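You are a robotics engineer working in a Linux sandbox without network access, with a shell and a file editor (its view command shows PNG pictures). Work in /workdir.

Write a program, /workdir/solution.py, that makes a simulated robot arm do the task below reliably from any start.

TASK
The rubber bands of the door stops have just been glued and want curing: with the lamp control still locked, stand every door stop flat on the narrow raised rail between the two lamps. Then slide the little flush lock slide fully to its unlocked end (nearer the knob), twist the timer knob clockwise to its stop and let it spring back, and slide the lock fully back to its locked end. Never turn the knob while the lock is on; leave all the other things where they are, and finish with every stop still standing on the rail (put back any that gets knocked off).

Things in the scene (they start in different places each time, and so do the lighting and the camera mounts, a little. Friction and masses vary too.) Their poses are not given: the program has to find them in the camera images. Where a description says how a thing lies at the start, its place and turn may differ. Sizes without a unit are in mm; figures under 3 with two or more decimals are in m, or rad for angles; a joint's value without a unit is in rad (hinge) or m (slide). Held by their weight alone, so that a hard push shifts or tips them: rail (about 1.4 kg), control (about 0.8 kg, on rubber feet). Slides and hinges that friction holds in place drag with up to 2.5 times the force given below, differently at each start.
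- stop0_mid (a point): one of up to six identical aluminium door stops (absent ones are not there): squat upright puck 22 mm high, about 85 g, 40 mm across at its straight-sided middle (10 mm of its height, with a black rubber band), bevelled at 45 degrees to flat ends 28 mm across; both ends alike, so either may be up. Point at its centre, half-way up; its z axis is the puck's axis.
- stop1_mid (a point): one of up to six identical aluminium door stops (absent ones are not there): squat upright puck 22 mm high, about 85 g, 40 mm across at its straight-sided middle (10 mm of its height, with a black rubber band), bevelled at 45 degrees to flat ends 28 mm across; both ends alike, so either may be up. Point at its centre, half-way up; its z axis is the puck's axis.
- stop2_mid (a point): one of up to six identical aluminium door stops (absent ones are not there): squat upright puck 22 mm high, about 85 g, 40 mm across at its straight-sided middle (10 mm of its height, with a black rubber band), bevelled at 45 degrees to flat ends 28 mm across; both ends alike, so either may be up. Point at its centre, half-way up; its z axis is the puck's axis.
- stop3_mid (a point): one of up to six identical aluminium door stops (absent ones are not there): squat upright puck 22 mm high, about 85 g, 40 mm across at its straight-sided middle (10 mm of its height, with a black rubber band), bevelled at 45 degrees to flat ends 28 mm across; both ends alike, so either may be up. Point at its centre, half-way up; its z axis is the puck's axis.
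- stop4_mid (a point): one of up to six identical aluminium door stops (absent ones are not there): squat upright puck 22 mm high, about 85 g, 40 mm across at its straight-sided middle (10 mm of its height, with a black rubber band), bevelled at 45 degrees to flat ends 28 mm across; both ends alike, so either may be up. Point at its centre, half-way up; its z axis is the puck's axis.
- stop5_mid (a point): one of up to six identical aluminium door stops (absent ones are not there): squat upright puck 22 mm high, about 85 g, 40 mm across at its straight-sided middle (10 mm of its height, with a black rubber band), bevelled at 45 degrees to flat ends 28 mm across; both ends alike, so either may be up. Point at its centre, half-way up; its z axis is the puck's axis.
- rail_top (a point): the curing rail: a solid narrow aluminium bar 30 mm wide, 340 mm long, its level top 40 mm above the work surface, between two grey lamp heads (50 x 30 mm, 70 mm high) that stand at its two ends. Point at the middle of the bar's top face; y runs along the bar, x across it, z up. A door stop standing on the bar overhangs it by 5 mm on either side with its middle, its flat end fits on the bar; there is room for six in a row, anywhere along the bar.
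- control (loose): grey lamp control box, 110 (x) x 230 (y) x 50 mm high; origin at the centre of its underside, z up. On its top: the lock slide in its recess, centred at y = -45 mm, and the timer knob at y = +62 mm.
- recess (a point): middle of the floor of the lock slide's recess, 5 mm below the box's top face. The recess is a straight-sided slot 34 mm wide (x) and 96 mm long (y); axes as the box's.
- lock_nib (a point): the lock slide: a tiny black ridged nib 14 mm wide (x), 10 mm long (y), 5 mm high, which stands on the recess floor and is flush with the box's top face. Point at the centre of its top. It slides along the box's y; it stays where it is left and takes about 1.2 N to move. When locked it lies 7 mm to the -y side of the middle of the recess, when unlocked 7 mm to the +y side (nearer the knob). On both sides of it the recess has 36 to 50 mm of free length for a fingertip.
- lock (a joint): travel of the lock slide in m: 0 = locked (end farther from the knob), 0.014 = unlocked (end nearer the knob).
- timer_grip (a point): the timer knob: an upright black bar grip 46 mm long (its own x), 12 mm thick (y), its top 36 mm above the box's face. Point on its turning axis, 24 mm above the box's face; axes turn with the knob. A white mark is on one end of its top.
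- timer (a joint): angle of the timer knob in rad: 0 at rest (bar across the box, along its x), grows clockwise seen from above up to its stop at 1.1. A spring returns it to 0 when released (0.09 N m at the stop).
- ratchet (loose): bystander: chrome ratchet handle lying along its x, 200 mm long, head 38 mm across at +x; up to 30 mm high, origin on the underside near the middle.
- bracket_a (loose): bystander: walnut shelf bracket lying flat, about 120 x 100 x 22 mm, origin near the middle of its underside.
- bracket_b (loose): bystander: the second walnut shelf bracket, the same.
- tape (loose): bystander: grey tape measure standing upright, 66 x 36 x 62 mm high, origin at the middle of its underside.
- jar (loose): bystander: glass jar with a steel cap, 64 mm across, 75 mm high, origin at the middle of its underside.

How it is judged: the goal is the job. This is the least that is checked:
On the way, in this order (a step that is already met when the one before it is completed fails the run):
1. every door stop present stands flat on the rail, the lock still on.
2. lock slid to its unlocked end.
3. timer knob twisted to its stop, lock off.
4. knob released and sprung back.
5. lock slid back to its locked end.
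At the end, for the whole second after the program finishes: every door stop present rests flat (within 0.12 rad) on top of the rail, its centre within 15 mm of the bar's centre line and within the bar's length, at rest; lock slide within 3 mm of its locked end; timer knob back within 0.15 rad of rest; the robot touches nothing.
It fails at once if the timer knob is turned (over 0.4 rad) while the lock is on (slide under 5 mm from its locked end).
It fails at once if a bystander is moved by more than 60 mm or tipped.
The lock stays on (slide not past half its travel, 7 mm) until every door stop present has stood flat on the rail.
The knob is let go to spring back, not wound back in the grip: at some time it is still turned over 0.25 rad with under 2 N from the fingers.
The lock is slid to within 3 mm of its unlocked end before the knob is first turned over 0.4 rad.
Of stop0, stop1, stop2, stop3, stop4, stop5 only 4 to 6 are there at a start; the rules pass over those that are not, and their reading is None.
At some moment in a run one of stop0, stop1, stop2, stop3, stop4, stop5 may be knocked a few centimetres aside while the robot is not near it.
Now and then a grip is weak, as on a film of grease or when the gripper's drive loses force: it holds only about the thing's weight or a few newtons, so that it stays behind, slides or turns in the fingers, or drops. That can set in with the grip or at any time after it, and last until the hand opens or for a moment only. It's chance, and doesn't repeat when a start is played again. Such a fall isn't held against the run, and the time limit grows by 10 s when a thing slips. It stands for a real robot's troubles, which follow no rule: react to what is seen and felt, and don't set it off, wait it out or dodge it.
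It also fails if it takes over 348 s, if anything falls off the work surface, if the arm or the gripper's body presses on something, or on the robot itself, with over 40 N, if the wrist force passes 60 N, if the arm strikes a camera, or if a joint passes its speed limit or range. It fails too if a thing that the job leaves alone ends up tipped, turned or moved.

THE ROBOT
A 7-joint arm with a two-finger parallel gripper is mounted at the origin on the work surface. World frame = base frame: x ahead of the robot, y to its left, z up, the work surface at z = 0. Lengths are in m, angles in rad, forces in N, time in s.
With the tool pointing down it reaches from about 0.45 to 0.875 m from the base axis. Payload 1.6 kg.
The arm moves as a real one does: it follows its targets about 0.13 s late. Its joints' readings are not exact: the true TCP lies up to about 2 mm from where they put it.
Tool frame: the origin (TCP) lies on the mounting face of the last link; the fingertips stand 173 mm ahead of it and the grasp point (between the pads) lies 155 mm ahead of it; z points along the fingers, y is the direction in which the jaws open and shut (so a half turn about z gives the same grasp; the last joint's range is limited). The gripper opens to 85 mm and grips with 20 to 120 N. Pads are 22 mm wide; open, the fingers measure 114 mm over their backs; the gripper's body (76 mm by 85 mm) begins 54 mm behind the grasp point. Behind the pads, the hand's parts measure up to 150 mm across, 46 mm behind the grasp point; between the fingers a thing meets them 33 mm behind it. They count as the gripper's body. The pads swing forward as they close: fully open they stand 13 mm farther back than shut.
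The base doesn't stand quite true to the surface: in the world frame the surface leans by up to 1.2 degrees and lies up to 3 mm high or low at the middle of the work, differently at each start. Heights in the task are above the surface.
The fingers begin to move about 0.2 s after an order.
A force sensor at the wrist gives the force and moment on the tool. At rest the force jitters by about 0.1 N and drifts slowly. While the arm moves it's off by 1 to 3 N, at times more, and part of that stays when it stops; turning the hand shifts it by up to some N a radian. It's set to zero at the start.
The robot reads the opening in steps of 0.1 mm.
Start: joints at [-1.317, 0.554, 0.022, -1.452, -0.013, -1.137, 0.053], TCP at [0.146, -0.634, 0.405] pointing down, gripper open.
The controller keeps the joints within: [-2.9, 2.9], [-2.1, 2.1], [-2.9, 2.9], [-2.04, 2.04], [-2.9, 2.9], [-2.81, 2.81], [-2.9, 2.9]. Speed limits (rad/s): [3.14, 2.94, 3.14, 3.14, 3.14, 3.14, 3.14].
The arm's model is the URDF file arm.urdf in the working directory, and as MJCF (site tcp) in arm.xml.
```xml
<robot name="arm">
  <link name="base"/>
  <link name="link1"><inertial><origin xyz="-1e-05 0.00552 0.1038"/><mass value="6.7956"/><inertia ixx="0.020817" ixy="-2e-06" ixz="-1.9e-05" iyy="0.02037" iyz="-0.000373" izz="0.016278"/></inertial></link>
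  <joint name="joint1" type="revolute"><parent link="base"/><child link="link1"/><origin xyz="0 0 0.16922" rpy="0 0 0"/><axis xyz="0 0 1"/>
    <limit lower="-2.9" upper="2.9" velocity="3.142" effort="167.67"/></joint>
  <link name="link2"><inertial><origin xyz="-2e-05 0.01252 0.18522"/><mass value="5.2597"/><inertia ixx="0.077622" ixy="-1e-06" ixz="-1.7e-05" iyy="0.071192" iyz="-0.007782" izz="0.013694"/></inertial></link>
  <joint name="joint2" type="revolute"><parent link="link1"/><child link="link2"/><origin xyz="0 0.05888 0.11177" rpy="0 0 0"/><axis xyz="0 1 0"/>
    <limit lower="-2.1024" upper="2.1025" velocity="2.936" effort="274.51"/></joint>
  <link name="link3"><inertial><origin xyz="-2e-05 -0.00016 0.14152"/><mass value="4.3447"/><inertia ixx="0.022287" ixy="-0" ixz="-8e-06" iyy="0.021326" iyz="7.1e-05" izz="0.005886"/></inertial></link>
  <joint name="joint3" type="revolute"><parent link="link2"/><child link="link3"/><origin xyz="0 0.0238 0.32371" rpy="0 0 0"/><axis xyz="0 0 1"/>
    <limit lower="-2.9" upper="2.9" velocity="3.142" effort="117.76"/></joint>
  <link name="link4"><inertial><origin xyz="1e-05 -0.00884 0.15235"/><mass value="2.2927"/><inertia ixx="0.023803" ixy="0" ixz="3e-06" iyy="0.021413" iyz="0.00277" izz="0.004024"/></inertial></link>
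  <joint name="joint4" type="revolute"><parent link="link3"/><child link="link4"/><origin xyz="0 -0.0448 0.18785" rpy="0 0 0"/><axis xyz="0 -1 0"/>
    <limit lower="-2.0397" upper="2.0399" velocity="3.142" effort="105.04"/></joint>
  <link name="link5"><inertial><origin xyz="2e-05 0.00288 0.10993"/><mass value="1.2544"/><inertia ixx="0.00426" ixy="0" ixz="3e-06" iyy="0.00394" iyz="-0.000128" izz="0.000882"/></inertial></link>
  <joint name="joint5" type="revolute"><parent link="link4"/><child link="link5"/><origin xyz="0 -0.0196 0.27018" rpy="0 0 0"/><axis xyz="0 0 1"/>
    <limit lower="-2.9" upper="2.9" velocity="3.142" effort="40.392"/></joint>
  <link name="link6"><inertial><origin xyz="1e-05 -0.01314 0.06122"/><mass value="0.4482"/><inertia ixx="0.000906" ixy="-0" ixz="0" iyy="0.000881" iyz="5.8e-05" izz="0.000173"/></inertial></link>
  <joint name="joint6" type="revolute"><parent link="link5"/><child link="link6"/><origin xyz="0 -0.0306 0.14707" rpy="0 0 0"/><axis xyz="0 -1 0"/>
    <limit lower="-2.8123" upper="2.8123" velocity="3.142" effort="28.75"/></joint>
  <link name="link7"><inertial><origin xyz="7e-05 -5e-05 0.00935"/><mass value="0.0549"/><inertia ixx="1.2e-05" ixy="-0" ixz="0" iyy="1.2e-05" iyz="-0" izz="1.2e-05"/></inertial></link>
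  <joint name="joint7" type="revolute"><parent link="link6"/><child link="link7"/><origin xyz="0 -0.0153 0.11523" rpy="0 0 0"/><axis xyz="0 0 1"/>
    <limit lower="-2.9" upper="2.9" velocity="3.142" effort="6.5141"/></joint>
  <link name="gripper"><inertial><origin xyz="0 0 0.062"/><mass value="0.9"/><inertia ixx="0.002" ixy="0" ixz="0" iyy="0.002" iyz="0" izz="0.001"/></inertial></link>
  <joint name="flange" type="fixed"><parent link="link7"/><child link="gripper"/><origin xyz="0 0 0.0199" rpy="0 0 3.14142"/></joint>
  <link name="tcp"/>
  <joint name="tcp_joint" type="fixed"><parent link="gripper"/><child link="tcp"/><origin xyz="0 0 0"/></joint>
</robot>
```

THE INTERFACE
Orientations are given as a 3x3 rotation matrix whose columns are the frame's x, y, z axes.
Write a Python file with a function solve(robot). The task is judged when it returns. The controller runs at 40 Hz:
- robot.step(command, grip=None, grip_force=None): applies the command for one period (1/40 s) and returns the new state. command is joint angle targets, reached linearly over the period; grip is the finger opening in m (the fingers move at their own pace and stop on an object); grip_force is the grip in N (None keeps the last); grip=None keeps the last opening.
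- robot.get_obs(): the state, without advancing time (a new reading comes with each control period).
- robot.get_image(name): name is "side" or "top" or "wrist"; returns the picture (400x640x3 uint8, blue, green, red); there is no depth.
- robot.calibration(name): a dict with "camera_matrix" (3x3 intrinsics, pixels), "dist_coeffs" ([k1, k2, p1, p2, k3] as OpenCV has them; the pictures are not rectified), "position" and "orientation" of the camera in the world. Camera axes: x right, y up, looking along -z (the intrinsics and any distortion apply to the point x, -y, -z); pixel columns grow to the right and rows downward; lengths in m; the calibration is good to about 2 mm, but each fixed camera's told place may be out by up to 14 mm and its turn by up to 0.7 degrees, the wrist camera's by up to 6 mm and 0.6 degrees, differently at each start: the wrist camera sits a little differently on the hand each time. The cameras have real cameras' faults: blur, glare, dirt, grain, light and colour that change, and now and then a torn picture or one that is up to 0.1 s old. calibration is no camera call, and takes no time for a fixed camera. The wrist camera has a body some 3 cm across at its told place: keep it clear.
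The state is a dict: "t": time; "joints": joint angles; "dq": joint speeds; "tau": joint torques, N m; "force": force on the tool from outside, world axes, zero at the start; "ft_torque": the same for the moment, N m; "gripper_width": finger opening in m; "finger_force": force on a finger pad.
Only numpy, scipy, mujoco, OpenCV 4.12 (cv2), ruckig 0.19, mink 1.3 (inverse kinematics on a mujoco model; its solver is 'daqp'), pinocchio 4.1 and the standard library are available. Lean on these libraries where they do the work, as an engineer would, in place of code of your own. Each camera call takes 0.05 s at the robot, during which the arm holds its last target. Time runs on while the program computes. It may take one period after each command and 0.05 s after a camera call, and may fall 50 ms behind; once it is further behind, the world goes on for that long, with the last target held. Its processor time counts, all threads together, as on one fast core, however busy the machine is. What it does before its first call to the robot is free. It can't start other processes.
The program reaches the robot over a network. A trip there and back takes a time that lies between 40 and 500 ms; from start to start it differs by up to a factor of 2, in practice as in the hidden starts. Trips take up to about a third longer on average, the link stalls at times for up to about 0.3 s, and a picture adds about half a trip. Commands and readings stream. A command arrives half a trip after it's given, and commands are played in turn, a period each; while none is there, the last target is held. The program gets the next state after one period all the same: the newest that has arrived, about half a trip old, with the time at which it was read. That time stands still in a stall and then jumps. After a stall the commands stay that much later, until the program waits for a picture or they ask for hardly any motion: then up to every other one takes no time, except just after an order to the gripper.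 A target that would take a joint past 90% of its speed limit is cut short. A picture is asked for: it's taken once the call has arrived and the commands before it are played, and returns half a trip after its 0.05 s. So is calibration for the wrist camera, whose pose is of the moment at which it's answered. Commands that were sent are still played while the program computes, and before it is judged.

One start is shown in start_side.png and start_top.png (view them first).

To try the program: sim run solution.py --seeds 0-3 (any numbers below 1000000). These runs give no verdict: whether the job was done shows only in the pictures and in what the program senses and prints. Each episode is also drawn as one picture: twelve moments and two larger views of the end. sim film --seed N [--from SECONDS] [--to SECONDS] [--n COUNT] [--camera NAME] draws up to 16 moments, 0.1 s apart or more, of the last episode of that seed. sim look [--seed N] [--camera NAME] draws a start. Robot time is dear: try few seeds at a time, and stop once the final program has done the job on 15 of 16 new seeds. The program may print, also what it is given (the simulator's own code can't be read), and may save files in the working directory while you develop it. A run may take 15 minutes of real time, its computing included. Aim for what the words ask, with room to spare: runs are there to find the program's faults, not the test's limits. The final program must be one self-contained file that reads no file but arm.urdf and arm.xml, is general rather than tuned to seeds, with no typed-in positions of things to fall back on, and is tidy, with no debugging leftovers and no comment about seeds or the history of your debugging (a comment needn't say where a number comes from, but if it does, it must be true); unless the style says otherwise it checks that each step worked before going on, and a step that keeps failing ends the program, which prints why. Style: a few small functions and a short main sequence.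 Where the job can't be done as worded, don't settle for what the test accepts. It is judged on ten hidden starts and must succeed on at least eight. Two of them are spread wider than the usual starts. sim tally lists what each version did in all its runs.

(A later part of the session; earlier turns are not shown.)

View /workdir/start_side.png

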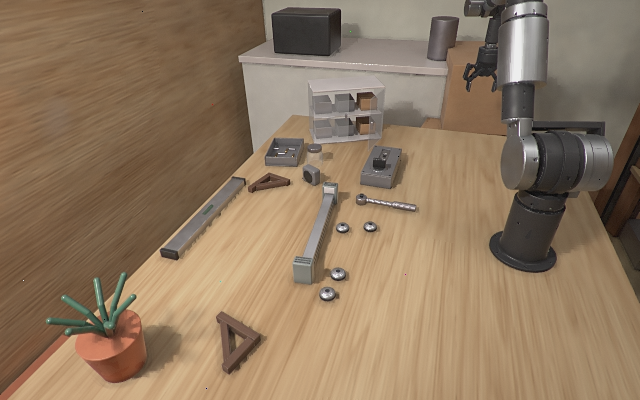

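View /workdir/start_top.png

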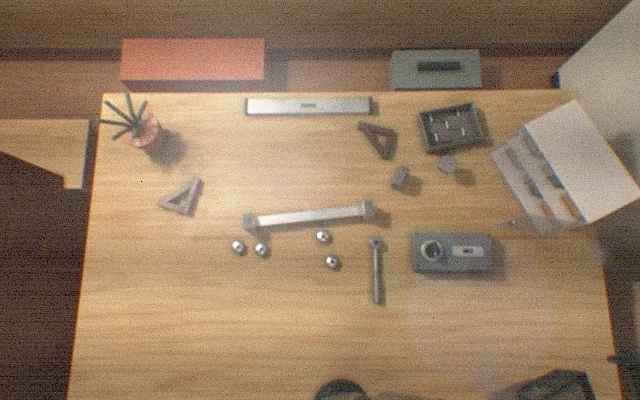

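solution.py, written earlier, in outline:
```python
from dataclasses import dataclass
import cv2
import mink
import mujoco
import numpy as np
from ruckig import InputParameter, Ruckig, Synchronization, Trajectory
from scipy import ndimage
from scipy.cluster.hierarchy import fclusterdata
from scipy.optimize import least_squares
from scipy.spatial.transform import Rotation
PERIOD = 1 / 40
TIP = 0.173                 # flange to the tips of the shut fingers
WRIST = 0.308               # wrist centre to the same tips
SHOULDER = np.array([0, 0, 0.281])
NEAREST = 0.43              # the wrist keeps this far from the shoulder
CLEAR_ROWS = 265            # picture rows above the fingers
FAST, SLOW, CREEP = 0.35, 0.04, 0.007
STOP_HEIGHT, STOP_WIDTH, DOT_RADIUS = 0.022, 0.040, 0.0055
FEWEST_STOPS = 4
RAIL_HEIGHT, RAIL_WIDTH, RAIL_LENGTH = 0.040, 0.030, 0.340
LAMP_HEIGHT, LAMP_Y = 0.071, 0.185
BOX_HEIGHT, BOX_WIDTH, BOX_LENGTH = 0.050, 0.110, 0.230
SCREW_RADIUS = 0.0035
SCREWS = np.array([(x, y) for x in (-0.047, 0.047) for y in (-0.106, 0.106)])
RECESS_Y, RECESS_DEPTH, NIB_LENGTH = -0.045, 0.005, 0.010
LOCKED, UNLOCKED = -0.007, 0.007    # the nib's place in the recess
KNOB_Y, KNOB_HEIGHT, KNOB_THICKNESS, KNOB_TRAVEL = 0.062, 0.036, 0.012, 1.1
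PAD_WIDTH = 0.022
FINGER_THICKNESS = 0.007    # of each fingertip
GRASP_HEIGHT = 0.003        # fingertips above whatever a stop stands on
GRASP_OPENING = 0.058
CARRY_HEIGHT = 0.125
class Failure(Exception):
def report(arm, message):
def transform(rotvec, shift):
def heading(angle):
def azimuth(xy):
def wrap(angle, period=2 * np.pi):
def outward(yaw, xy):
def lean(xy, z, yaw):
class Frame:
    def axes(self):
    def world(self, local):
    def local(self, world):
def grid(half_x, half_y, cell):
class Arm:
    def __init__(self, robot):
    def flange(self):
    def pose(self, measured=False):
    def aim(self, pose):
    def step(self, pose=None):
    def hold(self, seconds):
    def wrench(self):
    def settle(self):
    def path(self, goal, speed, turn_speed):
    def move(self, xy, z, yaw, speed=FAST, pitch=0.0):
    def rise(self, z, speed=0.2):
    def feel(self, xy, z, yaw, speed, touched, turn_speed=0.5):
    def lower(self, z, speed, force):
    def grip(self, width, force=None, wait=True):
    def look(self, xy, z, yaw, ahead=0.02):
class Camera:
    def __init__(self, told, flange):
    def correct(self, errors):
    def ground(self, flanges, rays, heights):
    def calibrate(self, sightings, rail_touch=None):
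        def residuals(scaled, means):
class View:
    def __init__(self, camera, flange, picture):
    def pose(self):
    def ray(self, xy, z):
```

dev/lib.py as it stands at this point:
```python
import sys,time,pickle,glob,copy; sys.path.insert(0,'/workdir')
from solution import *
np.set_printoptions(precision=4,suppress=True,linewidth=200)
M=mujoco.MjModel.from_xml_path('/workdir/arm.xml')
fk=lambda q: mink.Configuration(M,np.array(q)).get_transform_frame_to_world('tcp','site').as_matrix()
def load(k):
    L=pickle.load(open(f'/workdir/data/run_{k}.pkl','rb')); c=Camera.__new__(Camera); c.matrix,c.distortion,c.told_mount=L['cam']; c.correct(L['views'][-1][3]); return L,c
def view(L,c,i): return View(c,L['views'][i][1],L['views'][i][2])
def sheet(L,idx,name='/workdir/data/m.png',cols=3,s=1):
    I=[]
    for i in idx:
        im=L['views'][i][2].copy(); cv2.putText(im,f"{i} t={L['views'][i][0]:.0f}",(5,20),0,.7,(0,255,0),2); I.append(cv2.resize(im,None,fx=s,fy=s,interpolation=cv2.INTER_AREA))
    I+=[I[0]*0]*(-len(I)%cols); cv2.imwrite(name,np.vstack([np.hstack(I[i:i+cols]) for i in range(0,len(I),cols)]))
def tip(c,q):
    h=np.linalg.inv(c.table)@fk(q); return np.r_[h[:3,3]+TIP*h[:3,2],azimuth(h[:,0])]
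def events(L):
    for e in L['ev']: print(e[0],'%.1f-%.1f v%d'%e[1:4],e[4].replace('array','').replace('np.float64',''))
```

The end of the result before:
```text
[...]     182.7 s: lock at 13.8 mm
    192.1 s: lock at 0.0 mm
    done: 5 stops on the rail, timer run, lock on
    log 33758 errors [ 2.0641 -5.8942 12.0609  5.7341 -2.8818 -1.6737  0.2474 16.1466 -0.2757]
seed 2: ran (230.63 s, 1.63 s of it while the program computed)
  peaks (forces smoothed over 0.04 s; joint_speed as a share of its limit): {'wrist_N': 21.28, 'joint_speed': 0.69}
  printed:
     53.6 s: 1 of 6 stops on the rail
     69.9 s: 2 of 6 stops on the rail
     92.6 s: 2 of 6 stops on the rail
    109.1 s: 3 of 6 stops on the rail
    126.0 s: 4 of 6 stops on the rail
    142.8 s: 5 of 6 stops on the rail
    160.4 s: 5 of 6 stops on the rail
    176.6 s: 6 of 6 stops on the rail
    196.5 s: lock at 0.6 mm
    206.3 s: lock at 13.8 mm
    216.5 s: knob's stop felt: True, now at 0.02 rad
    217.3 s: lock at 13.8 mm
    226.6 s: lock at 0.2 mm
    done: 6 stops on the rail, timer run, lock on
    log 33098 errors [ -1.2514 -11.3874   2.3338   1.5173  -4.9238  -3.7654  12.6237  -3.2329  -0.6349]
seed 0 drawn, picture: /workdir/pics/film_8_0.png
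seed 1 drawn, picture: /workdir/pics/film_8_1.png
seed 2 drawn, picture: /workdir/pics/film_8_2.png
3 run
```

```bash
cd /workdir; python -c "
exec(open('dev/lib.py').read())
for k in (33758,33098):
  L,c=load(k); events(L)
"
```

View /workdir/pics/film_8_1.png

View /workdir/pics/film_8_2.png

```text
find_slab 15.0-15.0 v6 Frame(origin=([0.7  , 0.056]), yaw=(0.10920367320510493))
loose_stops 15.0-15.0 v6 [([ 0.4188, -0.1201])]
loose_stops 15.0-15.0 v6 [([0.4888, 0.187 ]), ([0.4547, 0.0531]), ([ 0.4186, -0.1241])]
loose_stops 15.0-15.0 v6 [([0.377, 0.414]), ([0.4907, 0.1847]), ([0.4563, 0.0499]), ([ 0.4203, -0.1286])]
loose_stops 15.0-15.0 v6 [([0.3806, 0.4117]), ([0.4937, 0.1827])]
loose_stops 15.0-15.0 v6 [([0.4976, 0.5142])]
loose_stops 15.0-15.0 v6 []
loose_stops 15.0-15.0 v6 []
find_slab 24.8-24.8 v10 Frame(origin=([0.704, 0.048]), yaw=(0.10920367320510484))
find_lamp 28.0-28.0 v11 ([ 0.7243, -0.1374])
find_lamp 30.4-30.4 v12 ([0.6843, 0.232 ])
touch_rail 30.4-35.4 v12 ([0.705 , 0.0471, 0.038 , 1.    ])
find_slab 35.4-35.4 v12 Frame(origin=([ 0.576, -0.332]), yaw=(-0.05079632679489521))
rough_box 35.4-35.4 v12 Frame(origin=([ 0.576, -0.332]), yaw=(-0.05079632679489521))
loose_stops 35.4-35.4 v12 [([0.3856, 0.4115]), ([0.5049, 0.5144]), ([0.4955, 0.1818]), ([0.4596, 0.0477]), ([ 0.4214, -0.1284])]
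map_scene 0.0-35.4 v12 (Frame(origin=([0.7043, 0.0473]), yaw=(0.1078578698254471)), Frame(origin=([ 0.576, -0.332]), yaw=(-0.05079632679489521)), [([0.3856, 0.4115]), ([0.5049, 0.5144]), ([0.4955, 0.1818]), ([0.4596, 0.0477]), ([ 0.4214, -0.1284])])
loose_stops 38.1-38.1 v13 [([0.3852, 0.4113])]
grasp_yaw 38.1-38.1 v13 (0.556397681223483)
pick 38.1-42.8 v13 (0.0)
stops_on_rail 42.8-45.1 v14 []
free_place 45.1-45.1 v14 (0.139)
move_to_rail 38.1-50.8 v14 True
stops_on_rail 50.8-54.6 v16 [([0.0004, 0.1382])]
loose_stops 57.0-57.0 v17 [([0.504 , 0.5145])]
grasp_yaw 57.0-57.0 v17 (0.7956863463265283)
pick 57.0-61.5 v17 (0.0)
stops_on_rail 61.5-65.7 v19 [([0.0005, 0.1385])]
free_place 65.7-65.7 v19 (0.08699999999999997)
move_to_rail 57.0-71.3 v19 True
stops_on_rail 71.3-75.3 v21 [([0.0003, 0.0857]), ([0.0003, 0.1377])]
loose_stops 77.3-77.3 v22 [([0.4948, 0.1813])]
grasp_yaw 77.3-77.3 v22 (0.3511491483245696)
pick 77.3-81.9 v22 (0.0)
stops_on_rail 81.9-85.2 v24 [([0.0006, 0.0859]), ([0.0006, 0.1381])]
free_place 85.2-85.2 v24 (0.03399999999999992)
move_to_rail 77.3-90.9 v24 True
stops_on_rail 90.9-94.7 v26 [([0.0003, 0.0335]), ([0.0004, 0.086 ]), ([0.0003, 0.1382])]
loose_stops 96.8-96.8 v27 [([0.4197, 0.1047]), ([ 0.4197, -0.1285])]
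loose_stops 98.7-98.7 v28 [([0.4217, 0.1051]), ([ 0.4217, -0.1287])]
loose_stops 100.6-100.6 v29 [([0.4199, 0.1039])]
grasp_yaw 100.6-100.6 v29 (0.24248986043795)
pick 100.6-105.3 v29 (0.0)
stops_on_rail 105.3-108.9 v31 [([0.0004, 0.0333]), ([0.0005, 0.0857]), ([0.0007, 0.1376])]
free_place 108.9-108.9 v31 (-0.018000000000000127)
move_to_rail 100.6-114.5 v31 True
stops_on_rail 114.5-118.4 v33 [([0.0003, 0.086 ]), ([0.0005, 0.1379]), ([ 0.0002, -0.0192]), ([0.0003, 0.0335])]
loose_stops 120.7-120.7 v34 [([ 0.4196, -0.1282])]
grasp_yaw 120.7-120.7 v34 (-0.9510357278601684)
pick 120.7-125.7 v34 (0.0)
stops_on_rail 125.7-129.3 v36 [([0.0004, 0.0861]), ([0.0006, 0.1384]), ([0.0004, 0.0337]), ([ 0.0003, -0.0191])]
free_place 129.3-129.3 v36 (-0.07100000000000017)
move_to_rail 120.7-135.1 v36 True
stops_on_rail 135.1-139.1 v38 [([ 0.0001, -0.0192]), ([ 0.0001, -0.0715]), ([0.0002, 0.0336]), ([0.0004, 0.086 ]), ([0.0003, 0.1382])]
loose_stops 154.5-154.5 v45 []
stops_on_rail 154.5-158.8 v47 [([ 0.0001, -0.0195]), ([-0.0001, -0.0718]), ([0.0002, 0.0332]), ([0.0004, 0.0856]), ([0.0005, 0.1374])]
find_box 161.4-161.4 v48 Frame(origin=([ 0.574 , -0.3323]), yaw=(-0.029379447693958578))
nib_place 161.4-161.4 v48 (-0.006599999999999993)
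find_box 171.2-171.2 v49 Frame(origin=([ 0.5735, -0.3316]), yaw=(-0.031072800769666276))
nib_place 171.2-171.2 v49 (0.006800000000000044)
twist_knob 171.2-179.6 v49 True
find_box 181.7-181.7 v50 Frame(origin=([ 0.5727, -0.3335]), yaw=(-0.03828276149698004))
knob_angle 181.7-181.7 v50 (0.08000000000000007)
find_box 182.7-182.7 v51 Frame(origin=([ 0.5726, -0.3331]), yaw=(-0.03865678330399228))
nib_place 182.7-182.7 v51 (0.006800000000000044)
find_box 192.1-192.1 v52 Frame(origin=([ 0.5726, -0.3338]), yaw=(-0.03822407354205582))
nib_place 192.1-192.1 v52 (-0.006999999999999994)
stops_on_rail 192.1-196.0 v54 [([ 0.0002, -0.0192]), ([ 0.0002, -0.0715]), ([0.0003, 0.0335]), ([0.0005, 0.0859]), ([0.0005, 0.1378])]
find_slab 14.6-14.6 v6 Frame(origin=([0.692, 0.108]), yaw=(-0.0907963267948953))
loose_stops 14.6-14.6 v6 []
loose_stops 14.6-14.6 v6 [([0.4483, 0.2762]), ([0.6196, 0.2279]), ([0.412 , 0.1184]), ([ 0.5855, -0.0064])]
loose_stops 14.6-14.6 v6 [([0.4825, 0.3459]), ([0.452 , 0.2768]), ([0.4154, 0.1186]), ([ 0.59  , -0.0076])]
loose_stops 14.6-14.6 v6 [([0.4891, 0.3452]), ([0.458 , 0.2758]), ([0.4201, 0.1176])]
loose_stops 14.6-14.6 v6 [([0.5643, 0.4048]), ([0.4841, 0.3444]), ([0.6257, 0.2259])]
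loose_stops 14.6-14.6 v6 [([0.5615, 0.4059]), ([0.6228, 0.2277]), ([ 0.5891, -0.0069])]
loose_stops 14.6-14.6 v6 []
find_slab 24.5-24.5 v10 Frame(origin=([0.696, 0.112]), yaw=(-0.09079632679489516))
find_lamp 27.8-27.8 v11 ([ 0.6776, -0.0786])
find_lamp 30.1-30.1 v12 ([0.7108, 0.2909])
touch_rail 30.1-35.4 v12 ([0.6941, 0.1053, 0.041 , 1.    ])
find_slab 35.4-35.4 v12 Frame(origin=([ 0.544, -0.328]), yaw=(-0.09079632679489502))
rough_box 35.4-35.4 v12 Frame(origin=([ 0.544, -0.328]), yaw=(-0.09079632679489502))
loose_stops 35.4-35.4 v12 [([0.5676, 0.4115]), ([0.487 , 0.3512]), ([0.4562, 0.2822]), ([0.628 , 0.2324]), ([0.4183, 0.1235]), ([ 0.5926, -0.0032])]
map_scene 0.0-35.4 v12 (Frame(origin=([0.6942, 0.1061]), yaw=(-0.08944934599577548)), Frame(origin=([ 0.544, -0.328]), yaw=(-0.09079632679489502)), [([0.5676, 0.4115]), ([0.487 , 0.3512]), ([0.4562, 0.2822]), ([0.628 , 0.2324]), ([0.4183, 0.1235]), ([ 0.5926, -0.0032])])
loose_stops 38.0-38.0 v13 [([0.5677, 0.4112]), ([0.628 , 0.2328])]
grasp_yaw 38.0-38.0 v13 (1.5431709561209817)
pick 38.0-43.0 v13 (0.0)
stops_on_rail 43.0-45.4 v14 []
free_place 45.4-45.4 v14 (0.139)
move_to_rail 38.0-51.3 v14 True
stops_on_rail 51.3-53.6 v15 [([0.    , 0.1393])]
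loose_stops 55.5-55.5 v16 [([0.4868, 0.351 ]), ([0.4561, 0.2822]), ([0.6275, 0.2328])]
grasp_yaw 55.5-55.5 v16 (0.6247294673556261)
pick 55.5-60.0 v16 (0.0)
stops_on_rail 60.0-62.0 v17 [([0.0002, 0.1392])]
free_place 62.0-62.0 v17 (0.08799999999999997)
move_to_rail 55.5-67.6 v17 True
stops_on_rail 67.6-69.9 v18 [([0.0004, 0.0871]), ([0.0002, 0.139 ])]
loose_stops 71.8-71.8 v19 [([0.4557, 0.2815])]
grasp_yaw 71.8-71.8 v19 (0.5533172051834871)
pick 71.8-76.4 v19 (0.0)
stops_on_rail 76.4-81.5 v22 [([0.0006, 0.1412])]
free_place 81.5-81.5 v22 (0.08999999999999997)
move_to_rail 71.8-87.1 v22 True
stops_on_rail 87.1-92.6 v25 [([0.0005, 0.1409]), ([0.0005, 0.0891])]
loose_stops 94.3-94.3 v26 [([0.6141, 0.2348]), ([0.654, 0.227])]
grasp_yaw 94.3-94.3 v26 (-0.42014299276947886)
pick 94.3-99.4 v26 (0.0)
stops_on_rail 99.4-101.1 v27 [([0.0005, 0.0895]), ([0.0005, 0.1413])]
free_place 101.1-101.1 v27 (0.03799999999999992)
move_to_rail 94.3-106.9 v27 True
stops_on_rail 106.9-109.1 v28 [([0.0004, 0.0894]), ([0.0005, 0.1414]), ([0.0003, 0.036 ])]
loose_stops 111.3-111.3 v29 [([0.4167, 0.1226])]
grasp_yaw 111.3-111.3 v29 (0.2861710626079522)
pick 111.3-116.0 v29 (0.0)
stops_on_rail 116.0-118.0 v30 [([0.0006, 0.0895]), ([0.0007, 0.1413]), ([0.0005, 0.0361])]
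free_place 118.0-118.0 v30 (-0.015000000000000124)
move_to_rail 111.3-123.7 v30 True
stops_on_rail 123.7-126.0 v31 [([0.0003, 0.0895]), ([0.0004, 0.1414]), ([0.0003, 0.0361]), ([ 0.0001, -0.016 ])]
loose_stops 127.7-127.7 v32 [([ 0.5923, -0.0035])]
grasp_yaw 127.7-127.7 v32 (0.9104084390028766)
pick 127.7-132.8 v32 (0.0)
stops_on_rail 132.8-134.8 v33 [([0.0003, 0.0896]), ([0.0004, 0.1416]), ([0.0003, 0.0363]), ([ 0.0001, -0.0159])]
free_place 134.8-134.8 v33 (-0.06700000000000017)
move_to_rail 127.7-140.4 v33 True
stops_on_rail 140.4-142.8 v34 [([0.0003, 0.0896]), ([0.0004, 0.1416]), ([ 0.0002, -0.0159]), ([ 0.0002, -0.0668]), ([0.0003, 0.0363])]
loose_stops 158.0-158.0 v41 [([0.6539, 0.2273])]
stops_on_rail 158.0-160.4 v42 [([0.0002, 0.0895]), ([0.0003, 0.1413]), ([ 0.    , -0.0158]), ([ 0.0001, -0.0666]), ([0.0002, 0.0363])]
loose_stops 162.0-162.0 v43 [([0.654 , 0.2271])]
grasp_yaw 162.0-162.0 v43 (-0.3203195383555743)
pick 162.0-166.9 v43 (0.0)
stops_on_rail 166.9-168.6 v44 [([0.0005, 0.1416]), ([0.0004, 0.0896]), ([ 0.0002, -0.016 ]), ([ 0.0002, -0.067 ]), ([0.0003, 0.0362])]
free_place 168.6-168.6 v44 (-0.11800000000000022)
move_to_rail 162.0-174.2 v44 True
stops_on_rail 174.2-176.6 v45 [([0.0003, 0.1413]), ([0.0003, 0.0895]), ([ 0.   , -0.016]), ([ 0.0002, -0.0669]), ([0.0003, 0.0361]), ([ 0.0002, -0.1202])]
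loose_stops 191.6-191.6 v52 []
stops_on_rail 191.6-193.9 v53 [([0.0003, 0.1413]), ([0.0002, 0.0894]), ([-0.    , -0.0158]), ([ 0.    , -0.0666]), ([0.0001, 0.0362]), ([ 0.    , -0.1199])]
find_box 196.5-196.5 v54 Frame(origin=([ 0.5436, -0.3284]), yaw=(-0.07825766358540928))
nib_place 196.5-196.5 v54 (-0.0063999999999999925)
find_box 206.3-206.3 v55 Frame(origin=([ 0.5436, -0.3277]), yaw=(-0.07860171019617238))
nib_place 206.3-206.3 v55 (0.006800000000000044)
twist_knob 206.3-214.5 v55 True
find_box 216.5-216.5 v56 Frame(origin=([ 0.5435, -0.3289]), yaw=(-0.08222670270113647))
knob_angle 216.5-216.5 v56 (0.020000000000000018)
find_box 217.3-217.3 v57 Frame(origin=([ 0.5441, -0.329 ]), yaw=(-0.08206955180597565))
nib_place 217.3-217.3 v57 (0.006800000000000044)
find_box 226.6-226.6 v58 Frame(origin=([ 0.5433, -0.3296]), yaw=(-0.08221989505306669))
nib_place 226.6-226.6 v58 (-0.0067999999999999935)
stops_on_rail 226.6-229.2 v59 [([0.0006, 0.1406]), ([0.0006, 0.0887]), ([ 0.0002, -0.0165]), ([ 0.0003, -0.0672]), ([0.0005, 0.0356]), ([ 0.0003, -0.1205])]
```

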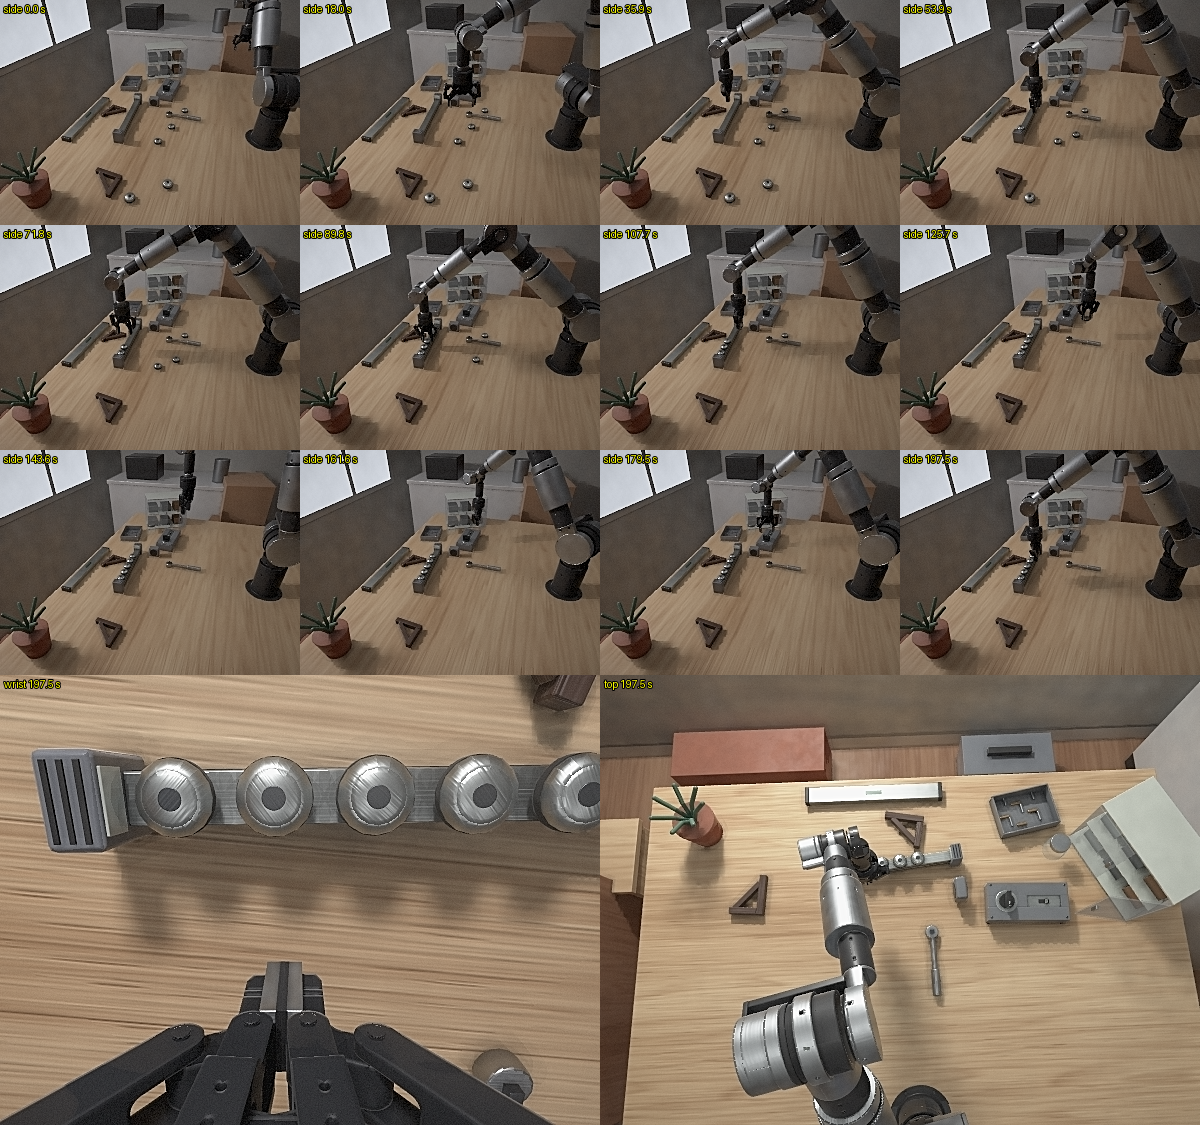

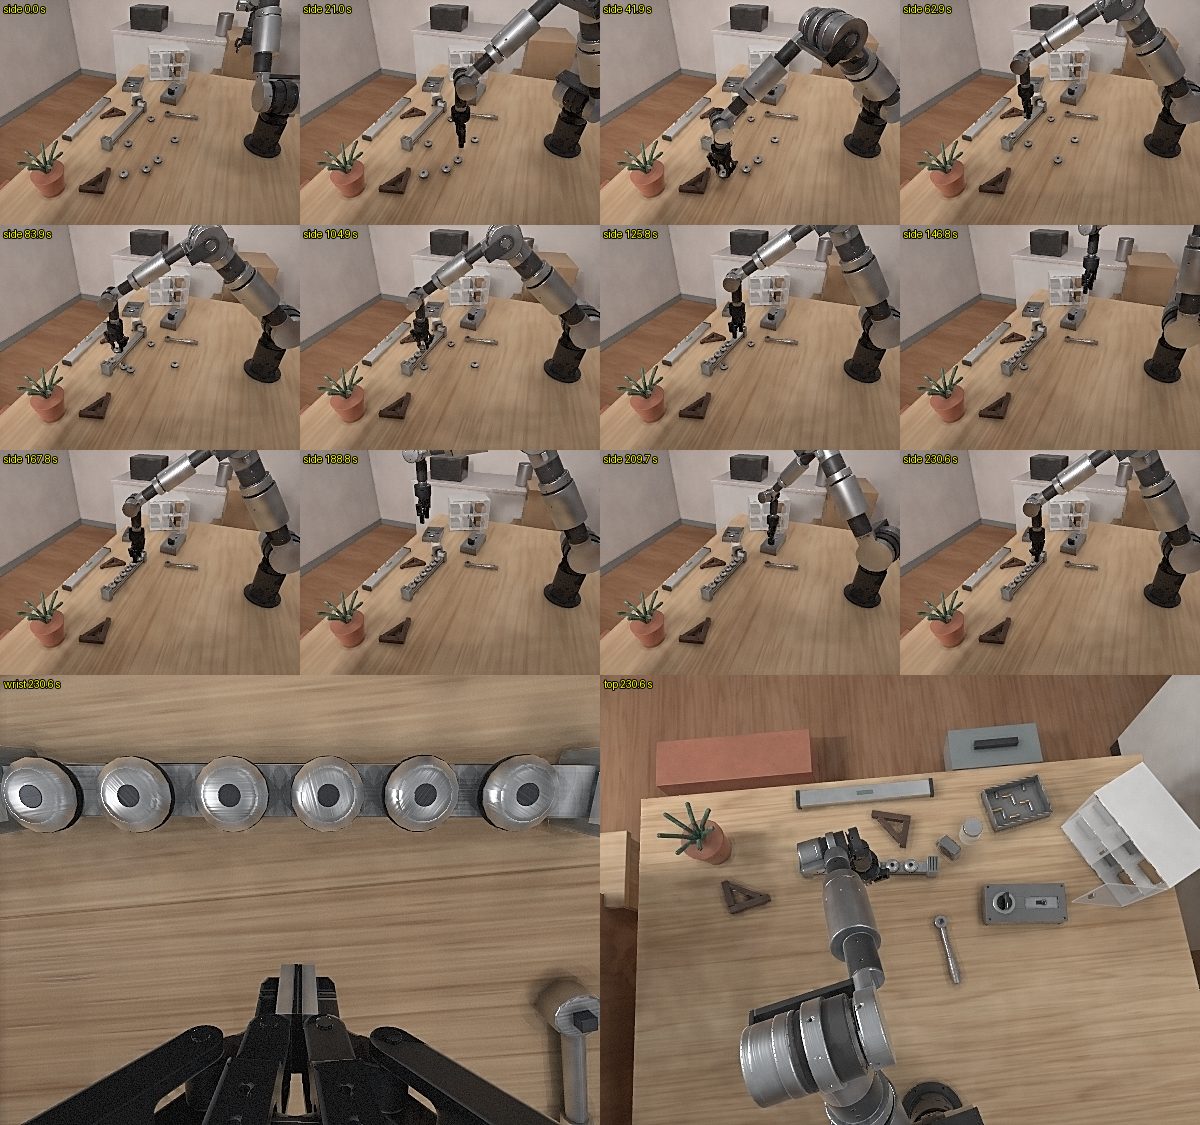

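```bash
cd /workdir; cat > dev/margin.py <<'E'
exec(open('dev/lib.py').read())
import solution
keys=sys.argv[1:]
tiles=[]
for k in keys:
  L,c=load(k); V=[view(L,c,i) for i in range(len(L['views']))]; T=[v[0] for v in L['views']]
  ms=[e for e in L['ev'] if e[0]=='map_scene'][0]; array=np.array; rail,box,loose=eval(ms[4])
  hit=miss=0
  def check(i,p,z):
    global hit,miss
    v=V[i]; m=v.map(v.light,Frame(p),z,.016,.016,.002)
    if np.isnan(m).any(): return
    if any(np.linalg.norm(d-p)<.006 for d in find_dots(v,z,DOT_RADIUS)): hit+=1; return
    miss+=1
    im=L['views'][i][2]; t=np.dstack([v.map(im[...,j].astype('f4'),Frame(p),z,.025,.025,.00025) for j in range(3)]); t=np.nan_to_num(t).astype('u1').copy()
    cv2.putText(t,f'{k} {i} {fit_dot(v,p,z,DOT_RADIUS) is not None}',(2,14),0,.5,(0,255,0),1); tiles.append(t)
  for i in range(11):
    for p in loose: check(i,p,.022)
  last=-1
  for e in L['ev']:
    if e[0]=='stops_on_rail':
      for i in range(len(T)):
        if e[1]<T[i]<=e[2]:
          for s in eval(e[4]): check(i,rail.world(s),.062)
  print(k,hit,miss)
tiles=tiles[:54]
if tiles:
  tiles+=[tiles[0]*0]*(-len(tiles)%9); cv2.imwrite('data/m.png',np.vstack([np.hstack(tiles[i:i+9]) for i in range(0,len(tiles),9)]))
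E
python -W ignore dev/margin.py 34478 33758 33098; python -c "
exec(open('dev/lib.py').read())
L,c=load(33758); sheet(L,[4,15,21,50],'data/m2.png',2,1.4)"
```

View /workdir/data/m.png

View /workdir/data/m2.png

```text
34478 72 0
33758 75 11
33098 88 0
```

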